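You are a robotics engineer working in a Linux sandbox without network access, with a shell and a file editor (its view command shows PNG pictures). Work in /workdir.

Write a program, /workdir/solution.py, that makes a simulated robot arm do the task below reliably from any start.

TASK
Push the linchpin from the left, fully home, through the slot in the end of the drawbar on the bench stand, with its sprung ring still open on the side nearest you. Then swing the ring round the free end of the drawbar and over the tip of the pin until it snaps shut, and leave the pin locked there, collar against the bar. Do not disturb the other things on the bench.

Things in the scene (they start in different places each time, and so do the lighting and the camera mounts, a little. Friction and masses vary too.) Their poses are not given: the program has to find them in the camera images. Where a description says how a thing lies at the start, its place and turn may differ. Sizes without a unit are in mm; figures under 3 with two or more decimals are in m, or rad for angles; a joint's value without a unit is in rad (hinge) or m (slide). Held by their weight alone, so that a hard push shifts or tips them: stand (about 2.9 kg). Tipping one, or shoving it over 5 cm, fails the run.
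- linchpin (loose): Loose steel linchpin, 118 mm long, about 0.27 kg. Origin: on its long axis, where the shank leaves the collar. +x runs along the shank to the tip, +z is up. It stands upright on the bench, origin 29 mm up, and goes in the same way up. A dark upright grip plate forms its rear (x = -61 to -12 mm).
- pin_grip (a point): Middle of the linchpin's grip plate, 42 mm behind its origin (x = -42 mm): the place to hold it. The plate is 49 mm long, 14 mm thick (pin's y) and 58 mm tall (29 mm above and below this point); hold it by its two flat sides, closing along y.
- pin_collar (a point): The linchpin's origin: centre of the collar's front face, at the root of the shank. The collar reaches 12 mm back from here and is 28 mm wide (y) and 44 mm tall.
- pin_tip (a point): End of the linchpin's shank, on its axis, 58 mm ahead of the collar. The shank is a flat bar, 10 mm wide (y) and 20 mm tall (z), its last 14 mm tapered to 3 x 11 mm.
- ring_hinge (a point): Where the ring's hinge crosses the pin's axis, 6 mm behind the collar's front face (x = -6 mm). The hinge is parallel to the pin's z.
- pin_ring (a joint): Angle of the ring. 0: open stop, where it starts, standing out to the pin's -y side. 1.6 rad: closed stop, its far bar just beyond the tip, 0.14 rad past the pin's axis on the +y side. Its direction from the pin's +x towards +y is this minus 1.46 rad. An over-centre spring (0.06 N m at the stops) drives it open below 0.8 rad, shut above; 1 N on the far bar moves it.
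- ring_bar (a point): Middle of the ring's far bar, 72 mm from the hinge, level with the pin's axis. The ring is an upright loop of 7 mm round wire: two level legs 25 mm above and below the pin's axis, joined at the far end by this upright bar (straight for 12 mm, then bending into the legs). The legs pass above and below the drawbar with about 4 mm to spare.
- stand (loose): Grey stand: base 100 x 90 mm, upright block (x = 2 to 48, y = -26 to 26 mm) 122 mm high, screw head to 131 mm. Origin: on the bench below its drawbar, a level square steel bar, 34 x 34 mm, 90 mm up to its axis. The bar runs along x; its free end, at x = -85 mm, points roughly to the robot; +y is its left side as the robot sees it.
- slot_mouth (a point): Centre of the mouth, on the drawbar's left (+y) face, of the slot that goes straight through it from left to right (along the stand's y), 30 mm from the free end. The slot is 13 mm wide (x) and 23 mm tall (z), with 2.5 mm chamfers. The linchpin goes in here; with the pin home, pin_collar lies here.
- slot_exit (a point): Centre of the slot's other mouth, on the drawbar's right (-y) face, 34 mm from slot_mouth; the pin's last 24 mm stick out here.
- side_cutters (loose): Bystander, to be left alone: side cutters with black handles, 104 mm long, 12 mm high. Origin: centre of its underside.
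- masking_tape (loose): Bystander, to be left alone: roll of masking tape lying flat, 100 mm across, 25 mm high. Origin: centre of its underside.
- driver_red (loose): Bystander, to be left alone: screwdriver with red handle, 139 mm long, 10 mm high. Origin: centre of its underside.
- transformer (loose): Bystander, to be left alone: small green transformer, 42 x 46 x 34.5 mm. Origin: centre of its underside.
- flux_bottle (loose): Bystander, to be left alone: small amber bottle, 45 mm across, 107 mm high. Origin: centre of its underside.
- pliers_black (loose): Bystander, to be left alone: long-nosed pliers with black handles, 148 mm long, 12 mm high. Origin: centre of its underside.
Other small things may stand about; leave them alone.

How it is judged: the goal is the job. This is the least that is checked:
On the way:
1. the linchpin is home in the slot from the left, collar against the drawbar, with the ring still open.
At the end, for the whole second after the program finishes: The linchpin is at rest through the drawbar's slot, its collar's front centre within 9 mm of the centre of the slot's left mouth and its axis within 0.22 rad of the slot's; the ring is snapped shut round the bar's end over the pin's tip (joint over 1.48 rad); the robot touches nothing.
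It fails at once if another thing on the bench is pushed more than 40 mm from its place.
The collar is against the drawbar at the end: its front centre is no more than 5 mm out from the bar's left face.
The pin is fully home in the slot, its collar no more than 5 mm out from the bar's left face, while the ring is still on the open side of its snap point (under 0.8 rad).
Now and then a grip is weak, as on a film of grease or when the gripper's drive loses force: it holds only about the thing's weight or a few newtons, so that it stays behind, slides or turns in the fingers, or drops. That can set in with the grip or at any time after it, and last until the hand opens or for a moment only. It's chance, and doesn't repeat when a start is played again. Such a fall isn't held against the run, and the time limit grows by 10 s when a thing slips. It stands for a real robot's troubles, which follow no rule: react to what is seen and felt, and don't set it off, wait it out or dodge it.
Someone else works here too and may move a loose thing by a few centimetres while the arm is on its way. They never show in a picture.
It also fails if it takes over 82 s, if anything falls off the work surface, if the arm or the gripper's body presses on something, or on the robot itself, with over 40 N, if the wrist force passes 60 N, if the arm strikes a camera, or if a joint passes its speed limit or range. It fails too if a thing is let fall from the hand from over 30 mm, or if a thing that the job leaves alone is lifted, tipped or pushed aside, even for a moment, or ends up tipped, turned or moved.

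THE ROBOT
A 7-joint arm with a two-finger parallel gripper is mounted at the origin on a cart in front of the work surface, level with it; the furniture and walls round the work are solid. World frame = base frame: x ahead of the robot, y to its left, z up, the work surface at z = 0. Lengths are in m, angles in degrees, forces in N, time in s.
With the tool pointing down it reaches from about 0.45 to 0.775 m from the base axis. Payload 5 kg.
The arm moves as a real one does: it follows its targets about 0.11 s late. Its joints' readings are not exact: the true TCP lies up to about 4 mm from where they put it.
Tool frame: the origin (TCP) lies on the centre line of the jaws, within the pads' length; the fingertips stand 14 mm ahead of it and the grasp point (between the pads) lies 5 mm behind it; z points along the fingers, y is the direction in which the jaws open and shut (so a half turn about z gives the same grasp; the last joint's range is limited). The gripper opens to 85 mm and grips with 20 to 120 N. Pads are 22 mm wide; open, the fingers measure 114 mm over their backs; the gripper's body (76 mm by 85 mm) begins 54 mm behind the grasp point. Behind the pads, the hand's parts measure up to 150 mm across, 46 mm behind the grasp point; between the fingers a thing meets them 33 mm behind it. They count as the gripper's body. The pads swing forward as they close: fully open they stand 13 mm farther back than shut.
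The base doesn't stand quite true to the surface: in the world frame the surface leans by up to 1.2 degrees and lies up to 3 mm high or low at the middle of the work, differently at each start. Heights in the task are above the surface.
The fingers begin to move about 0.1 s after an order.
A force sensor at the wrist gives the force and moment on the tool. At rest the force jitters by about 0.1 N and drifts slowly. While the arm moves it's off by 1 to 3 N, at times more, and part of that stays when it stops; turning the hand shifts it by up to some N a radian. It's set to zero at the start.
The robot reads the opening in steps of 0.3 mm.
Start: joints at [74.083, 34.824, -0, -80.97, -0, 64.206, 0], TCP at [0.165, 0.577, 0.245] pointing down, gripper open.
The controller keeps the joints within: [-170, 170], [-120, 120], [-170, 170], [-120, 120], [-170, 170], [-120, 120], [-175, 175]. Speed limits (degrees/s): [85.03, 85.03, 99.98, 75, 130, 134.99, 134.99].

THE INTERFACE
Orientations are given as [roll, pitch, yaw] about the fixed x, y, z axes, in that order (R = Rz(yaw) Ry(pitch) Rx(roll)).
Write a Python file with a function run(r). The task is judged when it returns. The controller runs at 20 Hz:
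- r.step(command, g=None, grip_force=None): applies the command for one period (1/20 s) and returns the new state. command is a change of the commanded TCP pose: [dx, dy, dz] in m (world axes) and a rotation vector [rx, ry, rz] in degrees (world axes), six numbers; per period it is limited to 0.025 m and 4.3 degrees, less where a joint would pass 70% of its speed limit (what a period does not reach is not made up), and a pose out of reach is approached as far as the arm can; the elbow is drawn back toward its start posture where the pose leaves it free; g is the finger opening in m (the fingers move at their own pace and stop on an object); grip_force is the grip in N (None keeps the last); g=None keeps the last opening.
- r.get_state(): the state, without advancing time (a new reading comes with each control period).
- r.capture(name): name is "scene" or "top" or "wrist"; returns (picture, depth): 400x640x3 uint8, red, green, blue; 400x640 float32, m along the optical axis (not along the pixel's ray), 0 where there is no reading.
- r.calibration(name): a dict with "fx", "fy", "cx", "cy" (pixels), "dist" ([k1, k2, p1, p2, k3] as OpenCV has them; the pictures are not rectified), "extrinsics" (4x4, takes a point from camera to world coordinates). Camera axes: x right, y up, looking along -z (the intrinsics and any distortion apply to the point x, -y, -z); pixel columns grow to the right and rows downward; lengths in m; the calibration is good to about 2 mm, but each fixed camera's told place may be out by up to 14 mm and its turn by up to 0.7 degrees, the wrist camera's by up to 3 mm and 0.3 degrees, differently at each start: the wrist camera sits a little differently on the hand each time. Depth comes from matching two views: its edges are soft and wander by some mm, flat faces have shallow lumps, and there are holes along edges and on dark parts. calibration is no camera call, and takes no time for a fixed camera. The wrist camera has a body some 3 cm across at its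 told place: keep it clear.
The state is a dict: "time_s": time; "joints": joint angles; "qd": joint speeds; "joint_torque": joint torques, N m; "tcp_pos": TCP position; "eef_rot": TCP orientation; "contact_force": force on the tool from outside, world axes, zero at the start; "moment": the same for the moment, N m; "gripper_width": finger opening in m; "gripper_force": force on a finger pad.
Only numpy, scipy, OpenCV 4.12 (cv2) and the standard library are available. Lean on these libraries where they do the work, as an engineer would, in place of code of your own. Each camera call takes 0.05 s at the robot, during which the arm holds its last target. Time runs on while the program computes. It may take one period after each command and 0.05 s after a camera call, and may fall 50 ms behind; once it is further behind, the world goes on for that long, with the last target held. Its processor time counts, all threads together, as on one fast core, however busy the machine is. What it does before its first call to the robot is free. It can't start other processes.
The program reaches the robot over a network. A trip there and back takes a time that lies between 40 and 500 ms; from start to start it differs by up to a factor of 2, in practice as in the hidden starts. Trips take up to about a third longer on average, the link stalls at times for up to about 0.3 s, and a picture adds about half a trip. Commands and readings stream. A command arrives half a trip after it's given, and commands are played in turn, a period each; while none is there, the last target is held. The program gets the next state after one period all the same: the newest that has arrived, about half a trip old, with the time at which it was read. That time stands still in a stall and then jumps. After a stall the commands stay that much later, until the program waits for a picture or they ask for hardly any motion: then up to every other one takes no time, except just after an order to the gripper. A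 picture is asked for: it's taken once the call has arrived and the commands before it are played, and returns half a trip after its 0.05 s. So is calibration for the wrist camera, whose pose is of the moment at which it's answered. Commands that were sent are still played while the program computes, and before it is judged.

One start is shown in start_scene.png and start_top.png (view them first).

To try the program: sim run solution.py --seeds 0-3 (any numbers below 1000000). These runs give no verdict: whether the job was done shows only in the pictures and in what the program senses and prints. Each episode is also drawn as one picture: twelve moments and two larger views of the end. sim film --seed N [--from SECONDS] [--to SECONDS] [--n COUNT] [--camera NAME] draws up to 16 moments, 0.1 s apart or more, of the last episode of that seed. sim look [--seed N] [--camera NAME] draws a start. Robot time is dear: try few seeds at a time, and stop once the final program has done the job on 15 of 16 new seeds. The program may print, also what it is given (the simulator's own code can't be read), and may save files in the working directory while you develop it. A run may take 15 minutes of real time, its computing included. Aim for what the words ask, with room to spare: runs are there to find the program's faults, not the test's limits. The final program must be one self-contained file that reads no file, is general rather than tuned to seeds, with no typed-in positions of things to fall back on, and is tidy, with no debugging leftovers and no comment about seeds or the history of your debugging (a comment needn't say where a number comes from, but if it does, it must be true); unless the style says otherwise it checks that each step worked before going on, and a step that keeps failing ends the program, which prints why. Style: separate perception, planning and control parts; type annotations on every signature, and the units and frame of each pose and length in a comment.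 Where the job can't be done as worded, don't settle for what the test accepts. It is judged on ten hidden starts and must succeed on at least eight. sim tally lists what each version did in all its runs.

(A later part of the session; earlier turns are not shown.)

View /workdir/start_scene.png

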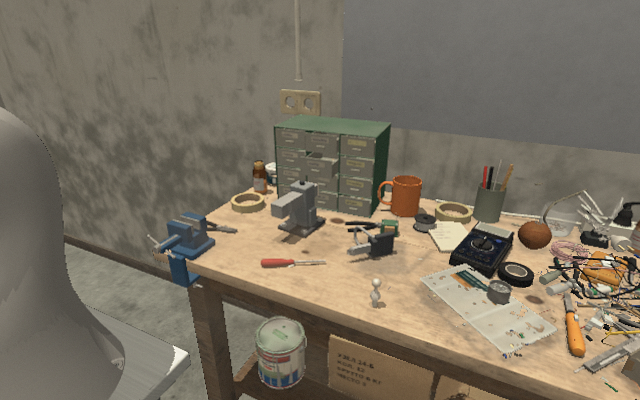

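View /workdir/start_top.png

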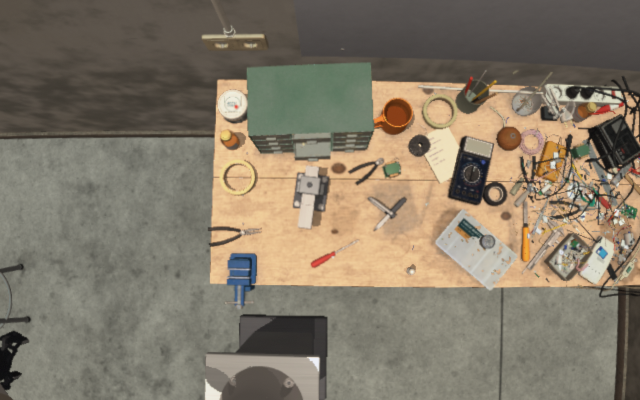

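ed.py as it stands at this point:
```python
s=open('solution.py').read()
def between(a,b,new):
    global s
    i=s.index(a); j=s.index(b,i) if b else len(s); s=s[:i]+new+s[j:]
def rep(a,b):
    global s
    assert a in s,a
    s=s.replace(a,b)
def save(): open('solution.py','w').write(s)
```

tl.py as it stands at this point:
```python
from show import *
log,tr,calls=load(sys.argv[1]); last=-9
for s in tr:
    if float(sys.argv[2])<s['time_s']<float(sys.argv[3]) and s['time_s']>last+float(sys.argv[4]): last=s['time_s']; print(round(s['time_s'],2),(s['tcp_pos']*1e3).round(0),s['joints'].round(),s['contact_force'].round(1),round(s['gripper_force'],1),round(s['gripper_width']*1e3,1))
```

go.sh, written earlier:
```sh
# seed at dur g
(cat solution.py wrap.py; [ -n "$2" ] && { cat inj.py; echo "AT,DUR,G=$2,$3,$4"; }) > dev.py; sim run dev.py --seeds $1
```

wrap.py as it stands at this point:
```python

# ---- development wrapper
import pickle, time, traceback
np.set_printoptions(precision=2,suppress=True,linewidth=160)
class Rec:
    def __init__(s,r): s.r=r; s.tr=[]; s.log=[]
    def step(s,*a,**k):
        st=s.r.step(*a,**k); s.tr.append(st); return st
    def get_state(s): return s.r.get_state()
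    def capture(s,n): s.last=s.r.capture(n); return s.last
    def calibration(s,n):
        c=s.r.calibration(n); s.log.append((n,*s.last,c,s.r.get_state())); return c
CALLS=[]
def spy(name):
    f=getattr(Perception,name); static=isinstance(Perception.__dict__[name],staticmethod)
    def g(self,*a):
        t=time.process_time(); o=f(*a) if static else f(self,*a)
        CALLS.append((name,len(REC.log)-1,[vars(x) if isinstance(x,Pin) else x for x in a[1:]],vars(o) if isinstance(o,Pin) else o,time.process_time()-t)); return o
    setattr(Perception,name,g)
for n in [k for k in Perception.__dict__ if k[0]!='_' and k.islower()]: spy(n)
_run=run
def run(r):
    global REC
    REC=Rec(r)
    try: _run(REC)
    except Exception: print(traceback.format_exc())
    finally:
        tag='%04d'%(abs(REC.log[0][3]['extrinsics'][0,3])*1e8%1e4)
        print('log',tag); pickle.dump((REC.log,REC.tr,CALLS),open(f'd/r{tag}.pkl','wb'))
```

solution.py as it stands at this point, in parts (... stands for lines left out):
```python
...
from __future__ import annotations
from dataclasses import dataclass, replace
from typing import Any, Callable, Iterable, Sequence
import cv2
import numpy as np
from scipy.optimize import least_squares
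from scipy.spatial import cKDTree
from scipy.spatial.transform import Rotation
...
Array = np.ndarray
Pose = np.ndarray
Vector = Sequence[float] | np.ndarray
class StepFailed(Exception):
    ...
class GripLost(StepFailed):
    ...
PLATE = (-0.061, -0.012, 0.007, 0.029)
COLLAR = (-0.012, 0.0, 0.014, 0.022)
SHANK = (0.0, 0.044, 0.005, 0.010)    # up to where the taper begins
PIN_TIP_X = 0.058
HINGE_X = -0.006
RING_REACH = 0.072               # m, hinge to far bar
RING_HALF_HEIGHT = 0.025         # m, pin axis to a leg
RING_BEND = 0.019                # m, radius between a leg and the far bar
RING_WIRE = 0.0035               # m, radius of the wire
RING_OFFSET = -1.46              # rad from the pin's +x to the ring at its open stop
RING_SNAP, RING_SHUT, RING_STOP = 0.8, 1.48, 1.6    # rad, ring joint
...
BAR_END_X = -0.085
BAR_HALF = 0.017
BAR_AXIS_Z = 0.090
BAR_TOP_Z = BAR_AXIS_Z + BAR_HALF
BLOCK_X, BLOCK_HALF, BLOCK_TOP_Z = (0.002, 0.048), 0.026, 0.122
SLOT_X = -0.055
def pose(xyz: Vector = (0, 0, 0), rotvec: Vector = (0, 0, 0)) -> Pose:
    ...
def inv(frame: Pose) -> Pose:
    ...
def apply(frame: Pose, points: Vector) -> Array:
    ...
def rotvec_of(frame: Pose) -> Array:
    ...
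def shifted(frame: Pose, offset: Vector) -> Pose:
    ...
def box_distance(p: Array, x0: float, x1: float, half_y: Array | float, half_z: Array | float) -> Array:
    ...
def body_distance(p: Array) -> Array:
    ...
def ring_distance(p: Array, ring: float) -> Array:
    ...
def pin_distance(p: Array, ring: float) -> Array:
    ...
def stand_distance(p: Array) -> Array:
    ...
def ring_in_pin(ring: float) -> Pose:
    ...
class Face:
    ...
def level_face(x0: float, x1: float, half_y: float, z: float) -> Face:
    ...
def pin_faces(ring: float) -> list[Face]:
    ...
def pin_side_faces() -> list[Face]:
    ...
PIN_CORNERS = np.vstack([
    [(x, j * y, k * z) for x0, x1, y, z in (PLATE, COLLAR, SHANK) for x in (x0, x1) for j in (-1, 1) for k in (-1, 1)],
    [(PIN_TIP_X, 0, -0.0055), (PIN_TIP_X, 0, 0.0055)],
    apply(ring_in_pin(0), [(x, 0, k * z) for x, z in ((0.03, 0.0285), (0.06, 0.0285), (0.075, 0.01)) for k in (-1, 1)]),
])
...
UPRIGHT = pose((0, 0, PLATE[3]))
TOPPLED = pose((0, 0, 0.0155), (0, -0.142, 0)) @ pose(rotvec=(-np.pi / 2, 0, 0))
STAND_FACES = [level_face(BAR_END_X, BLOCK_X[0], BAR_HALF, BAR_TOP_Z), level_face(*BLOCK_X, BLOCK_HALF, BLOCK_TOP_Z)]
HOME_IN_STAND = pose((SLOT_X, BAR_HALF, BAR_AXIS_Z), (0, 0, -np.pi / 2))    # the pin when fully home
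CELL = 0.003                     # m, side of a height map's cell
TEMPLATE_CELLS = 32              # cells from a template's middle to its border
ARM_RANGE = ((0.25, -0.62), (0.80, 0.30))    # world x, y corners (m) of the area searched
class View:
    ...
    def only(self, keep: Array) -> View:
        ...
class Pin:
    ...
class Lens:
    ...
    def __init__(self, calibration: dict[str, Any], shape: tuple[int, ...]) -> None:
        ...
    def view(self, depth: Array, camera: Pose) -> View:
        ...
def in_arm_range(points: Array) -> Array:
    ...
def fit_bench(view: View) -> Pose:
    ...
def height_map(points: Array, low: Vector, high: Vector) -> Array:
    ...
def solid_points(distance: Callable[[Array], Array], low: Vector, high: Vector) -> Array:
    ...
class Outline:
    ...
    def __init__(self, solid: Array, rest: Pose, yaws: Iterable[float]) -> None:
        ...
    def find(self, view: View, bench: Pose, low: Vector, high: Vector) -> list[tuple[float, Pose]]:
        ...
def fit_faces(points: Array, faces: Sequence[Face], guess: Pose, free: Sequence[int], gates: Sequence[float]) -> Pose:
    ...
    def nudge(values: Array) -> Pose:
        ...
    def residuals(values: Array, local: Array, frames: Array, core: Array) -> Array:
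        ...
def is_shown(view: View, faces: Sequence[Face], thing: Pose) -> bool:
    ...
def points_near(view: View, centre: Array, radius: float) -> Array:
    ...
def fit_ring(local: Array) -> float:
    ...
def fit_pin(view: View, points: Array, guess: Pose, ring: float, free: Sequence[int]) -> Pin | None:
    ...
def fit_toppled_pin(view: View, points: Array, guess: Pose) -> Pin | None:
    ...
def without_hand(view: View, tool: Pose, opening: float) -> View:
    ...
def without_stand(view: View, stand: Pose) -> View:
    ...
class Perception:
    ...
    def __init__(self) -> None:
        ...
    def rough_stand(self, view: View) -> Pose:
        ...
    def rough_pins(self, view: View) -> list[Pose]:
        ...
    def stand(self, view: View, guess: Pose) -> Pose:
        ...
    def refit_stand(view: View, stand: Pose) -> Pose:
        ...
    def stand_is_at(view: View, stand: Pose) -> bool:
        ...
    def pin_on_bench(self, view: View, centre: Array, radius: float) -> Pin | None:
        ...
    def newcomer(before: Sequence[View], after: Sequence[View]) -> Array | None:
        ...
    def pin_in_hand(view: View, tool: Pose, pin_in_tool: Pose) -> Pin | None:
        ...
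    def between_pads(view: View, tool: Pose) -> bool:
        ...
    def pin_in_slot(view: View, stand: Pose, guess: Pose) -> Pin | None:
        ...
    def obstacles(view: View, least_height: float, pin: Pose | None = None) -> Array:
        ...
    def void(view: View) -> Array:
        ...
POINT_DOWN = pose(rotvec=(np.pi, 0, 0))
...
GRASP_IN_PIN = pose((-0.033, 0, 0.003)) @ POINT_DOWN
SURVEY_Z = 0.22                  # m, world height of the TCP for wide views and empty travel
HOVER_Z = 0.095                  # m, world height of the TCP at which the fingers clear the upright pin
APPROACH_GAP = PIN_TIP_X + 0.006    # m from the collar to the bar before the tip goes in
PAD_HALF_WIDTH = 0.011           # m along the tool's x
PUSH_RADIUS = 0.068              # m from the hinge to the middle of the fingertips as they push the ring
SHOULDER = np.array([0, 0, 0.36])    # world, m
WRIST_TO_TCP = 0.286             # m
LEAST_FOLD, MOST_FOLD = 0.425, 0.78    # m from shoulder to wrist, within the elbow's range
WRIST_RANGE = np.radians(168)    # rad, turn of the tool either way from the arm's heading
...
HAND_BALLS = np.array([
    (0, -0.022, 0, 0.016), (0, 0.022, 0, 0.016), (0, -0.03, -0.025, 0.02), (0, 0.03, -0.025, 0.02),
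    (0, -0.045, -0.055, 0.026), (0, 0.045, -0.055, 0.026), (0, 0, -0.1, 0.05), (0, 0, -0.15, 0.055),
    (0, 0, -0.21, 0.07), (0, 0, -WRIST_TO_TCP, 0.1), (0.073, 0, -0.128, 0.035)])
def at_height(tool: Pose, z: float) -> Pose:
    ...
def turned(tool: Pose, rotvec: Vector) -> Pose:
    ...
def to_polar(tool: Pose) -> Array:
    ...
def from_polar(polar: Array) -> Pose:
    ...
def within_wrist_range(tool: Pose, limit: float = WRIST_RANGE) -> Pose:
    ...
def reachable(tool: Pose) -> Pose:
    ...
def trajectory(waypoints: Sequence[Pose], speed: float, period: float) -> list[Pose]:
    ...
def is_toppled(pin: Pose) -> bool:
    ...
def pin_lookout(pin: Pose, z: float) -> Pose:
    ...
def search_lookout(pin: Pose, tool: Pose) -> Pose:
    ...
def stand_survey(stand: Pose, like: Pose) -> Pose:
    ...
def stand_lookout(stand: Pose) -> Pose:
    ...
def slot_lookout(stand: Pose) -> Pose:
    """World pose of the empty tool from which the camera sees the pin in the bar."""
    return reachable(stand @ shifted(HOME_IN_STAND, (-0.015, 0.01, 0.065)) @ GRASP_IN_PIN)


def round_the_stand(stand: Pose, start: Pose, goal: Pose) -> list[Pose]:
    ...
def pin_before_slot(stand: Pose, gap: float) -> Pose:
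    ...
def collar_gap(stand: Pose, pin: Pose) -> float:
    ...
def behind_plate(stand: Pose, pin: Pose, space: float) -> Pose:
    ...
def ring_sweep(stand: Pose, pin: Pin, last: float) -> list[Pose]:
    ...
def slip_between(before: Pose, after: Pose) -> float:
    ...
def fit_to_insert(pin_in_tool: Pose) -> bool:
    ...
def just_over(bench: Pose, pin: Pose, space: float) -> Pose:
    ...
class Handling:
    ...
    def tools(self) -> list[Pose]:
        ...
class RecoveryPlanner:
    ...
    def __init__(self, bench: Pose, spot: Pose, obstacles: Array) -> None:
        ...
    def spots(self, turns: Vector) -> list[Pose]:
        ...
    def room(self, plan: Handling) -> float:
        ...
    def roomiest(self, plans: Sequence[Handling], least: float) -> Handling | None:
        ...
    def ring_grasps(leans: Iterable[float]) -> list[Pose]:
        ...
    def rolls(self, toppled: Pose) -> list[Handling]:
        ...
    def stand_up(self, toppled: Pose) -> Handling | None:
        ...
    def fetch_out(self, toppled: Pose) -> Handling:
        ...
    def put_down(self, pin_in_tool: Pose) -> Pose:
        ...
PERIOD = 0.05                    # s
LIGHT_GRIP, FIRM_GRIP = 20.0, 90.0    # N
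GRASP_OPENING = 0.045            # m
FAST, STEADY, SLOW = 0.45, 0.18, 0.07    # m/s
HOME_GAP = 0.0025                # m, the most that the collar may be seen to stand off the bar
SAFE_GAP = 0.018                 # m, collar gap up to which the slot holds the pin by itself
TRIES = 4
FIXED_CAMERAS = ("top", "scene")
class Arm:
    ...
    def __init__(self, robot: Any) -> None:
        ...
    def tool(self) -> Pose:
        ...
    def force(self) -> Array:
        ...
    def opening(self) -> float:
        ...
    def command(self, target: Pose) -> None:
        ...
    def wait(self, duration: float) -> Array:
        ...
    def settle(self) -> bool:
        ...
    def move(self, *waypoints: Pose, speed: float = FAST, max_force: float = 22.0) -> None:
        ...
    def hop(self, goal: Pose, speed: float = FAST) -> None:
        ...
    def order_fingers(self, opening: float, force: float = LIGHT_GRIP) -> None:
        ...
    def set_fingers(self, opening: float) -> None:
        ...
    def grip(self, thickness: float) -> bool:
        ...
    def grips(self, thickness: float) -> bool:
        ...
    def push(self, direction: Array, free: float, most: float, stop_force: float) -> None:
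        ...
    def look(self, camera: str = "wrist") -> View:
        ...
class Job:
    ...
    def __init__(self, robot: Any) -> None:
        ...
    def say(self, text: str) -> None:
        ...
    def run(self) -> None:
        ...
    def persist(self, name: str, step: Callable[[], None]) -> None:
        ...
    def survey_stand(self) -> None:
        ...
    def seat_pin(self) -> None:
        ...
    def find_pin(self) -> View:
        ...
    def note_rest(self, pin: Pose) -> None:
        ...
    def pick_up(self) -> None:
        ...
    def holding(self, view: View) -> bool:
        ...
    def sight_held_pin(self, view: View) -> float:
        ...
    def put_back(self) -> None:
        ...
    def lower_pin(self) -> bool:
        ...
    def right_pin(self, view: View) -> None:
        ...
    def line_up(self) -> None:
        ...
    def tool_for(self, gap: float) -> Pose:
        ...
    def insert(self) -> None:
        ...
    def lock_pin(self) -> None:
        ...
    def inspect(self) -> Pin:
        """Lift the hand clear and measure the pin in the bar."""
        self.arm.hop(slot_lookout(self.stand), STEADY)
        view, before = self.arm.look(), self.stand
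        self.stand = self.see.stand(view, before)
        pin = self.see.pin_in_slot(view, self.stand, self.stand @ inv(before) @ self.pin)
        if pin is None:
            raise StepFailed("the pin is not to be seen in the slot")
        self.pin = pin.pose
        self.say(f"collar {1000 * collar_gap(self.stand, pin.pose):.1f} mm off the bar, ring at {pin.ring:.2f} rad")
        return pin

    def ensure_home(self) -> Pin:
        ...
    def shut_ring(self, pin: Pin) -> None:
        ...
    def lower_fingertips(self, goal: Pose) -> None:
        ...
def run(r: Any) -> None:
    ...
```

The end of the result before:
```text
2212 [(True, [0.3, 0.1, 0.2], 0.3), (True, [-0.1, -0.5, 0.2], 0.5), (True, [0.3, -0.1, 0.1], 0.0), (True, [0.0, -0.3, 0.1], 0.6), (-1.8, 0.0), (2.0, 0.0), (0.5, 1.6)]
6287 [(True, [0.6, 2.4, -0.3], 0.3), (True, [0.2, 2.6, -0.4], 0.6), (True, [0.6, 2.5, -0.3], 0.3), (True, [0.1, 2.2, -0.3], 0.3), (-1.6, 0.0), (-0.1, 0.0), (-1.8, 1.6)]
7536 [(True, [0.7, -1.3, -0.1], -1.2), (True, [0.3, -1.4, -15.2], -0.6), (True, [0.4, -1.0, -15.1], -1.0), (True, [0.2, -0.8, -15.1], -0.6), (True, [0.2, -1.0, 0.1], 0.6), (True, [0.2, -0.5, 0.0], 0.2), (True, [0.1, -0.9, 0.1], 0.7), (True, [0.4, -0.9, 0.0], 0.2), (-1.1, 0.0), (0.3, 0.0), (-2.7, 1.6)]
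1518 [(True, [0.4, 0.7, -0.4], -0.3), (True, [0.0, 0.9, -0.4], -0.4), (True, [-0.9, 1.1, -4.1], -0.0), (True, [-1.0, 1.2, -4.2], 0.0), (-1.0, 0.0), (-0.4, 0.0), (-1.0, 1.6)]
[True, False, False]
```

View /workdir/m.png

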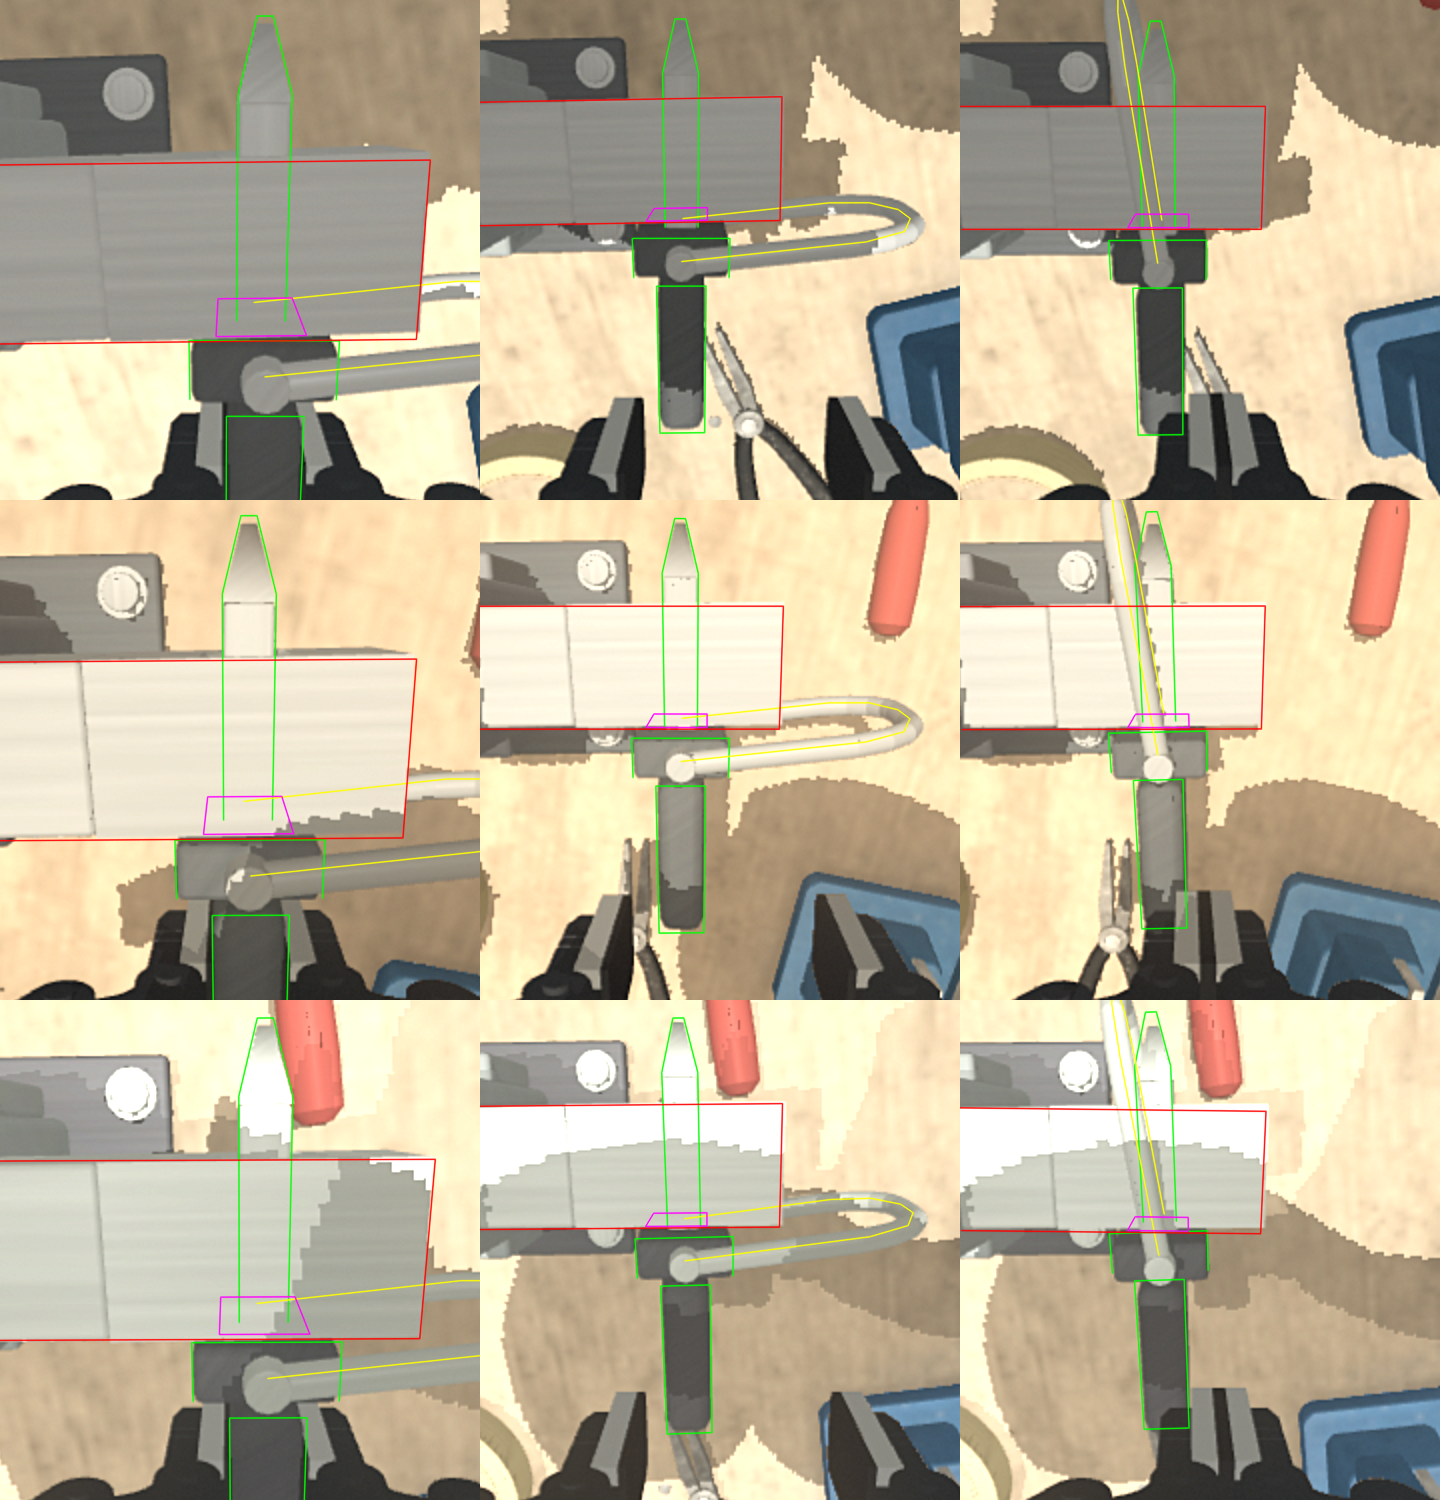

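```bash
cd /workdir; python3 - <<'E'
from ed import *
rep("(-0.015, 0.01, 0.065)","(-0.003, 0.01, 0.065)")
rep('''        self.arm.hop(slot_lookout(self.stand), STEADY)
''','''        self.arm.hop(slot_lookout(self.stand), STEADY)
        self.arm.set_fingers(GRASP_OPENING)
''')
save()
E
bash go.sh 15 45 9 .0148; bash go.sh 17 125 9 .0148
(cat solution.py wrap.py inj.py; cat <<'E'
AT,DUR,G=50,4,.0138
GRASP_IN_PIN[0,3]=-.052
_push=Arm.push
def push(s,d,free,most,f): return _push(s,d,*((free-.008,free-.007) if free>.05 else (free,most)),f)
Arm.push=push
E
) > dev.py; sim run dev.py --seeds 18
```

```text
seed 15: ran (19.47 s, 1.21 s of it while the program computed)
  peaks (forces smoothed over 0.04 s; joint_speed as a share of its limit): {'wrist_N': 4.82, 'joint_speed': 0.49}
  printed:
     12.3 s  pin in hand
     17.0 s  putting the pin in: the pin has dropped out of the hand
    Traceback (most recent call last):
      File "/workdir/dev.py", line 1244, in run
        try: _run(REC)
             ~~~~^^^^^
      File "/workdir/dev.py", line 1217, in run
        Job(r).run()
        ~~~~~~~~~~^^
      File "/workdir/dev.py", line 948, in run
        self.persist("putting the pin in", self.seat_pin)
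        ~~~~~~~~~~~~^^^^^^^^^^^^^^^^^^^^^^^^^^^^^^^^^^^^^
      File "/workdir/dev.py", line 957, in persist
        return step()
      File "/workdir/dev.py", line 971, in seat_pin
        self.pick_up()
        ~~~~~~~~~~~~^^
      File "/workdir/dev.py", line 1009, in pick_up
        view = self.find_pin()
      File "/workdir/dev.py", line 984, in find_pin
        point = self.see.newcomer(self.first_views, [self.arm.look(camera) for camera in FIXED_CAMERAS])
      File "/workdir/dev.py", line 1236, in g
        t=time.process_time(); o=f(*a) if static else f(self,*a)
                                 ~^^^^
      File "/workdir/dev.py", line 456, in newcomer
        points = Perception.obstacles(new, 0.012)
      File "/workdir/dev.py", line 1236, in g
        t=time.process_time(); o=f(*a) if static else f(self,*a)
                                 ~^^^^
    TypeError: Perception.obstacles() missing 1 required positional argument: 'least_height'
    
    log 0628
seed 15 drawn, picture: /workdir/pics/film_23_15.png
1 run
seed 17: ran (35.78 s, 1.42 s of it while the program computed)
  peaks (forces smoothed over 0.04 s; joint_speed as a share of its limit): {'wrist_N': 4.46, 'joint_speed': 0.44}
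  printed:
     11.9 s  pin in hand
     32.9 s  putting the pin in: the pin has dropped out of the hand
    Traceback (most recent call last):
      File "/workdir/dev.py", line 1244, in run
        try: _run(REC)
             ~~~~^^^^^
      File "/workdir/dev.py", line 1217, in run
        Job(r).run()
        ~~~~~~~~~~^^
      File "/workdir/dev.py", line 948, in run
        self.persist("putting the pin in", self.seat_pin)
        ~~~~~~~~~~~~^^^^^^^^^^^^^^^^^^^^^^^^^^^^^^^^^^^^^
      File "/workdir/dev.py", line 957, in persist
        return step()
      File "/workdir/dev.py", line 971, in seat_pin
        self.pick_up()
        ~~~~~~~~~~~~^^
      File "/workdir/dev.py", line 1009, in pick_up
        view = self.find_pin()
      File "/workdir/dev.py", line 984, in find_pin
        point = self.see.newcomer(self.first_views, [self.arm.look(camera) for camera in FIXED_CAMERAS])
      File "/workdir/dev.py", line 1236, in g
        t=time.process_time(); o=f(*a) if static else f(self,*a)
                                 ~^^^^
      File "/workdir/dev.py", line 456, in newcomer
        points = Perception.obstacles(new, 0.012)
      File "/workdir/dev.py", line 1236, in g
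        t=time.process_time(); o=f(*a) if static else f(self,*a)
                                 ~^^^^
    TypeError: Perception.obstacles() missing 1 required positional argument: 'least_height'
    
    log 1749
seed 17 drawn, picture: /workdir/pics/film_24_17.png
1 run
seed 18: ran (31.72 s, 1.87 s of it while the program computed)
  peaks (forces smoothed over 0.04 s; joint_speed as a share of its limit): {'wrist_N': 6.76, 'joint_speed': 0.48}; upsets: ['linchpin was moved 35 mm at 5.1 s']
  printed:
     12.3 s  pin in hand
     17.7 s  putting the pin in: the stand has moved
     21.9 s  putting the pin in: the stand has moved
     26.0 s  putting the pin in: the stand has moved
     30.2 s  putting the pin in: the stand has moved
    Stopped: putting the pin in failed 4 times, last because the stand has moved.
    log 4824
seed 18 drawn, picture: /workdir/pics/film_25_18.png
1 run
```

```bash
cd /workdir; sed -i "s/and k.islower()\]/and k.islower() and k not in ('obstacles','void','newcomer')]/" wrap.py; wc -l solution.py; grep -E "^(def|class) " solution.py | sort | uniq -d; python3 tl.py 1749 15 34 .45;  python3 show.py 4824:7,8 1749:7,8,9,10
```

View /workdir/m.png

```text
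1219 solution.py
15.47 [452. -59. 161.] [  -6.   26.   -2. -111.    2.   43.   85.] [ 0.4 -1.2 -2.7] 87.5 12.9
15.97 [469. -44. 161.] [  -5.   27.   -1. -109.    2.   44.   87.] [ 0.6 -1.4 -3.6] 87.5 12.9
16.46 [508.  -3. 160.] [  -0.   31.   -1. -102.    1.   47.   93.] [ 1.4 -0.4 -2. ] 87.5 12.9
16.92 [514.   5. 115.] [   1.   36.   -0. -102.    1.   42.   94.] [ 0.9 -0.8 -2.6] 87.5 12.9
17.84 [513.  -7.  97.] [  -1.   38.   -0. -103.    1.   39.   93.] [ 0.4 -1.2 -2.6] 87.5 12.9
18.32 [512.  -7.  97.] [  -1.   38.   -0. -103.    1.   39.   92.] [ 0.4 -1.2 -2.6] 87.5 12.9
18.83 [512.  -8.  97.] [  -1.   38.   -0. -103.    1.   39.   92.] [ 0.3 -1.2  0.1] 0.0 14.9
19.29 [512. -12.  98.] [  -2.   38.   -0. -103.    1.   39.   92.] [ 0.2 -1.3  0.1] 0.0 0.0
19.74 [512. -15.  98.] [  -2.   38.    0. -103.    1.   39.   92.] [ 0.4 -1.2 -0.2] 0.0 0.0
20.24 [511. -19.  98.] [  -2.   38.    0. -103.    1.   39.   91.] [ 0.4 -1.3  0.2] 0.0 0.0
20.74 [511. -23.  99.] [  -3.   38.    0. -103.    1.   39.   91.] [ 0.4 -1.3  0. ] 0.0 0.0
21.23 [511. -27.  99.] [  -3.   38.    0. -103.    1.   40.   90.] [ 0.3 -1.3  0.1] 0.0 0.0
21.69 [510. -31.  99.] [  -4.   38.    0. -103.    1.   40.   90.] [ 0.5 -1.4 -0.1] 0.0 0.0
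22.19 [510. -35. 100.] [  -4.   38.    0. -103.    1.   40.   90.] [ 0.4 -1.4  0.1] 0.0 0.0
22.68 [510. -39. 100.] [  -5.   38.    0. -103.    1.   40.   89.] [ 0.4 -1.3 -0. ] 0.0 0.0
23.19 [510. -43. 100.] [  -5.   37.    0. -103.    0.   40.   89.] [ 0.5 -1.6  0.5] 0.0 0.0
23.69 [509. -47. 101.] [  -6.   37.    0. -103.    0.   40.   88.] [ 0.4 -1.4 -0. ] 0.0 0.0
24.19 [509. -51. 101.] [  -6.   37.    0. -103.    0.   40.   88.] [ 0.7 -1.8 -0. ] 0.0 0.0
24.69 [509. -55. 101.] [  -7.   37.    0. -103.    0.   40.   87.] [ 0.8 -1.4  0.2] 0.0 0.0
25.19 [508. -59. 102.] [  -7.   37.    0. -103.    0.   40.   87.] [ 0.5 -1.4  0.2] 0.0 0.0
25.69 [508. -63. 102.] [  -7.   37.    0. -103.    0.   40.   86.] [ 0.4 -1.2  0.2] 0.0 0.0
26.18 [508. -67. 103.] [  -8.   37.    0. -103.    0.   40.   86.] [ 0.4 -1.4 -0.1] 0.0 0.0
26.64 [508. -69. 103.] [  -8.   37.    0. -103.    0.   40.   86.] [ 0.6 -1.4  0. ] 0.0 0.0
27.14 [507. -71. 103.] [  -8.   37.    0. -103.    0.   40.   86.] [ 0.6 -1.5 -0.1] 0.0 0.0
27.64 [507. -73. 104.] [  -9.   37.    0. -103.    0.   40.   85.] [ 0.6 -1.4 -0. ] 0.0 0.0
28.14 [507. -75. 104.] [  -9.   37.    0. -103.    0.   40.   85.] [ 0.5 -1.3  0.2] 0.0 0.0
29.02 [507. -77. 104.] [  -9.   37.    0. -102.    0.   40.   85.] [ 0.4 -1.2  0. ] 0.0 0.0
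29.53 [508. -71. 104.] [  -8.   37.    0. -103.    0.   40.   86.] [ 0.5 -1.   0.2] 0.0 0.0
30.03 [510. -56. 102.] [  -7.   37.    0. -103.    0.   40.   87.] [ 0.2 -1.8  0.2] 0.0 0.0
30.53 [511. -36. 100.] [  -4.   38.    0. -103.    0.   40.   90.] [ 0.8 -1.5  0.1] 0.0 0.0
31.03 [512. -16.  98.] [  -2.   38.    0. -103.    0.   40.   92.] [ 0.8 -1.5 -0.2] 0.0 0.0
32.36 [512.  -7.  97.] [  -1.   38.    0. -103.    0.   39.   93.] [ 0.4 -1.5  0.2] 0.0 0.0
32.83 [512.  -7.  97.] [  -1.   38.    0. -103.    0.   39.   93.] [ 0.3 -1.4  0.3] 0.0 41.9
33.33 [512.  -7. 107.] [  -1.   37.    0. -103.    0.   41.   93.] [ 0.6 -2.  -1.5] 0.0 45.1
33.82 [512.  -7. 178.] [  -1.   30.    0. -101.    0.   49.   93.] [ 0.8 -1.3  1.1] 0.0 45.1
4824 7 15.4 between_pads 0.01 True
4824 7 15.4 pin_in_hand 0.06 0.0
4824 7 15.4 refit_stand 0.02 [ 0.6002 -0.1119  0.0048]
4824 7 15.4 stand 0.08 [ 0.6002 -0.1119  0.0048]
4824 8 17.7 between_pads 0.01 True
4824 8 17.7 pin_in_hand 0.08 0.0
4824 8 17.7 stand_is_at 0.01 False
1749 7 15.3 between_pads 0.01 True
1749 7 15.3 pin_in_hand 0.07 0.0
1749 7 15.3 refit_stand 0.03 [ 0.5596 -0.1235  0.0031]
1749 7 15.3 stand 0.08 [ 0.5596 -0.1235  0.0031]
1749 8 17.7 between_pads 0.01 True
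1749 8 17.7 pin_in_hand 0.12 0.0
1749 8 17.7 stand_is_at 0.01 True
1749 9 28.9 pin_in_slot 0.04 None
```

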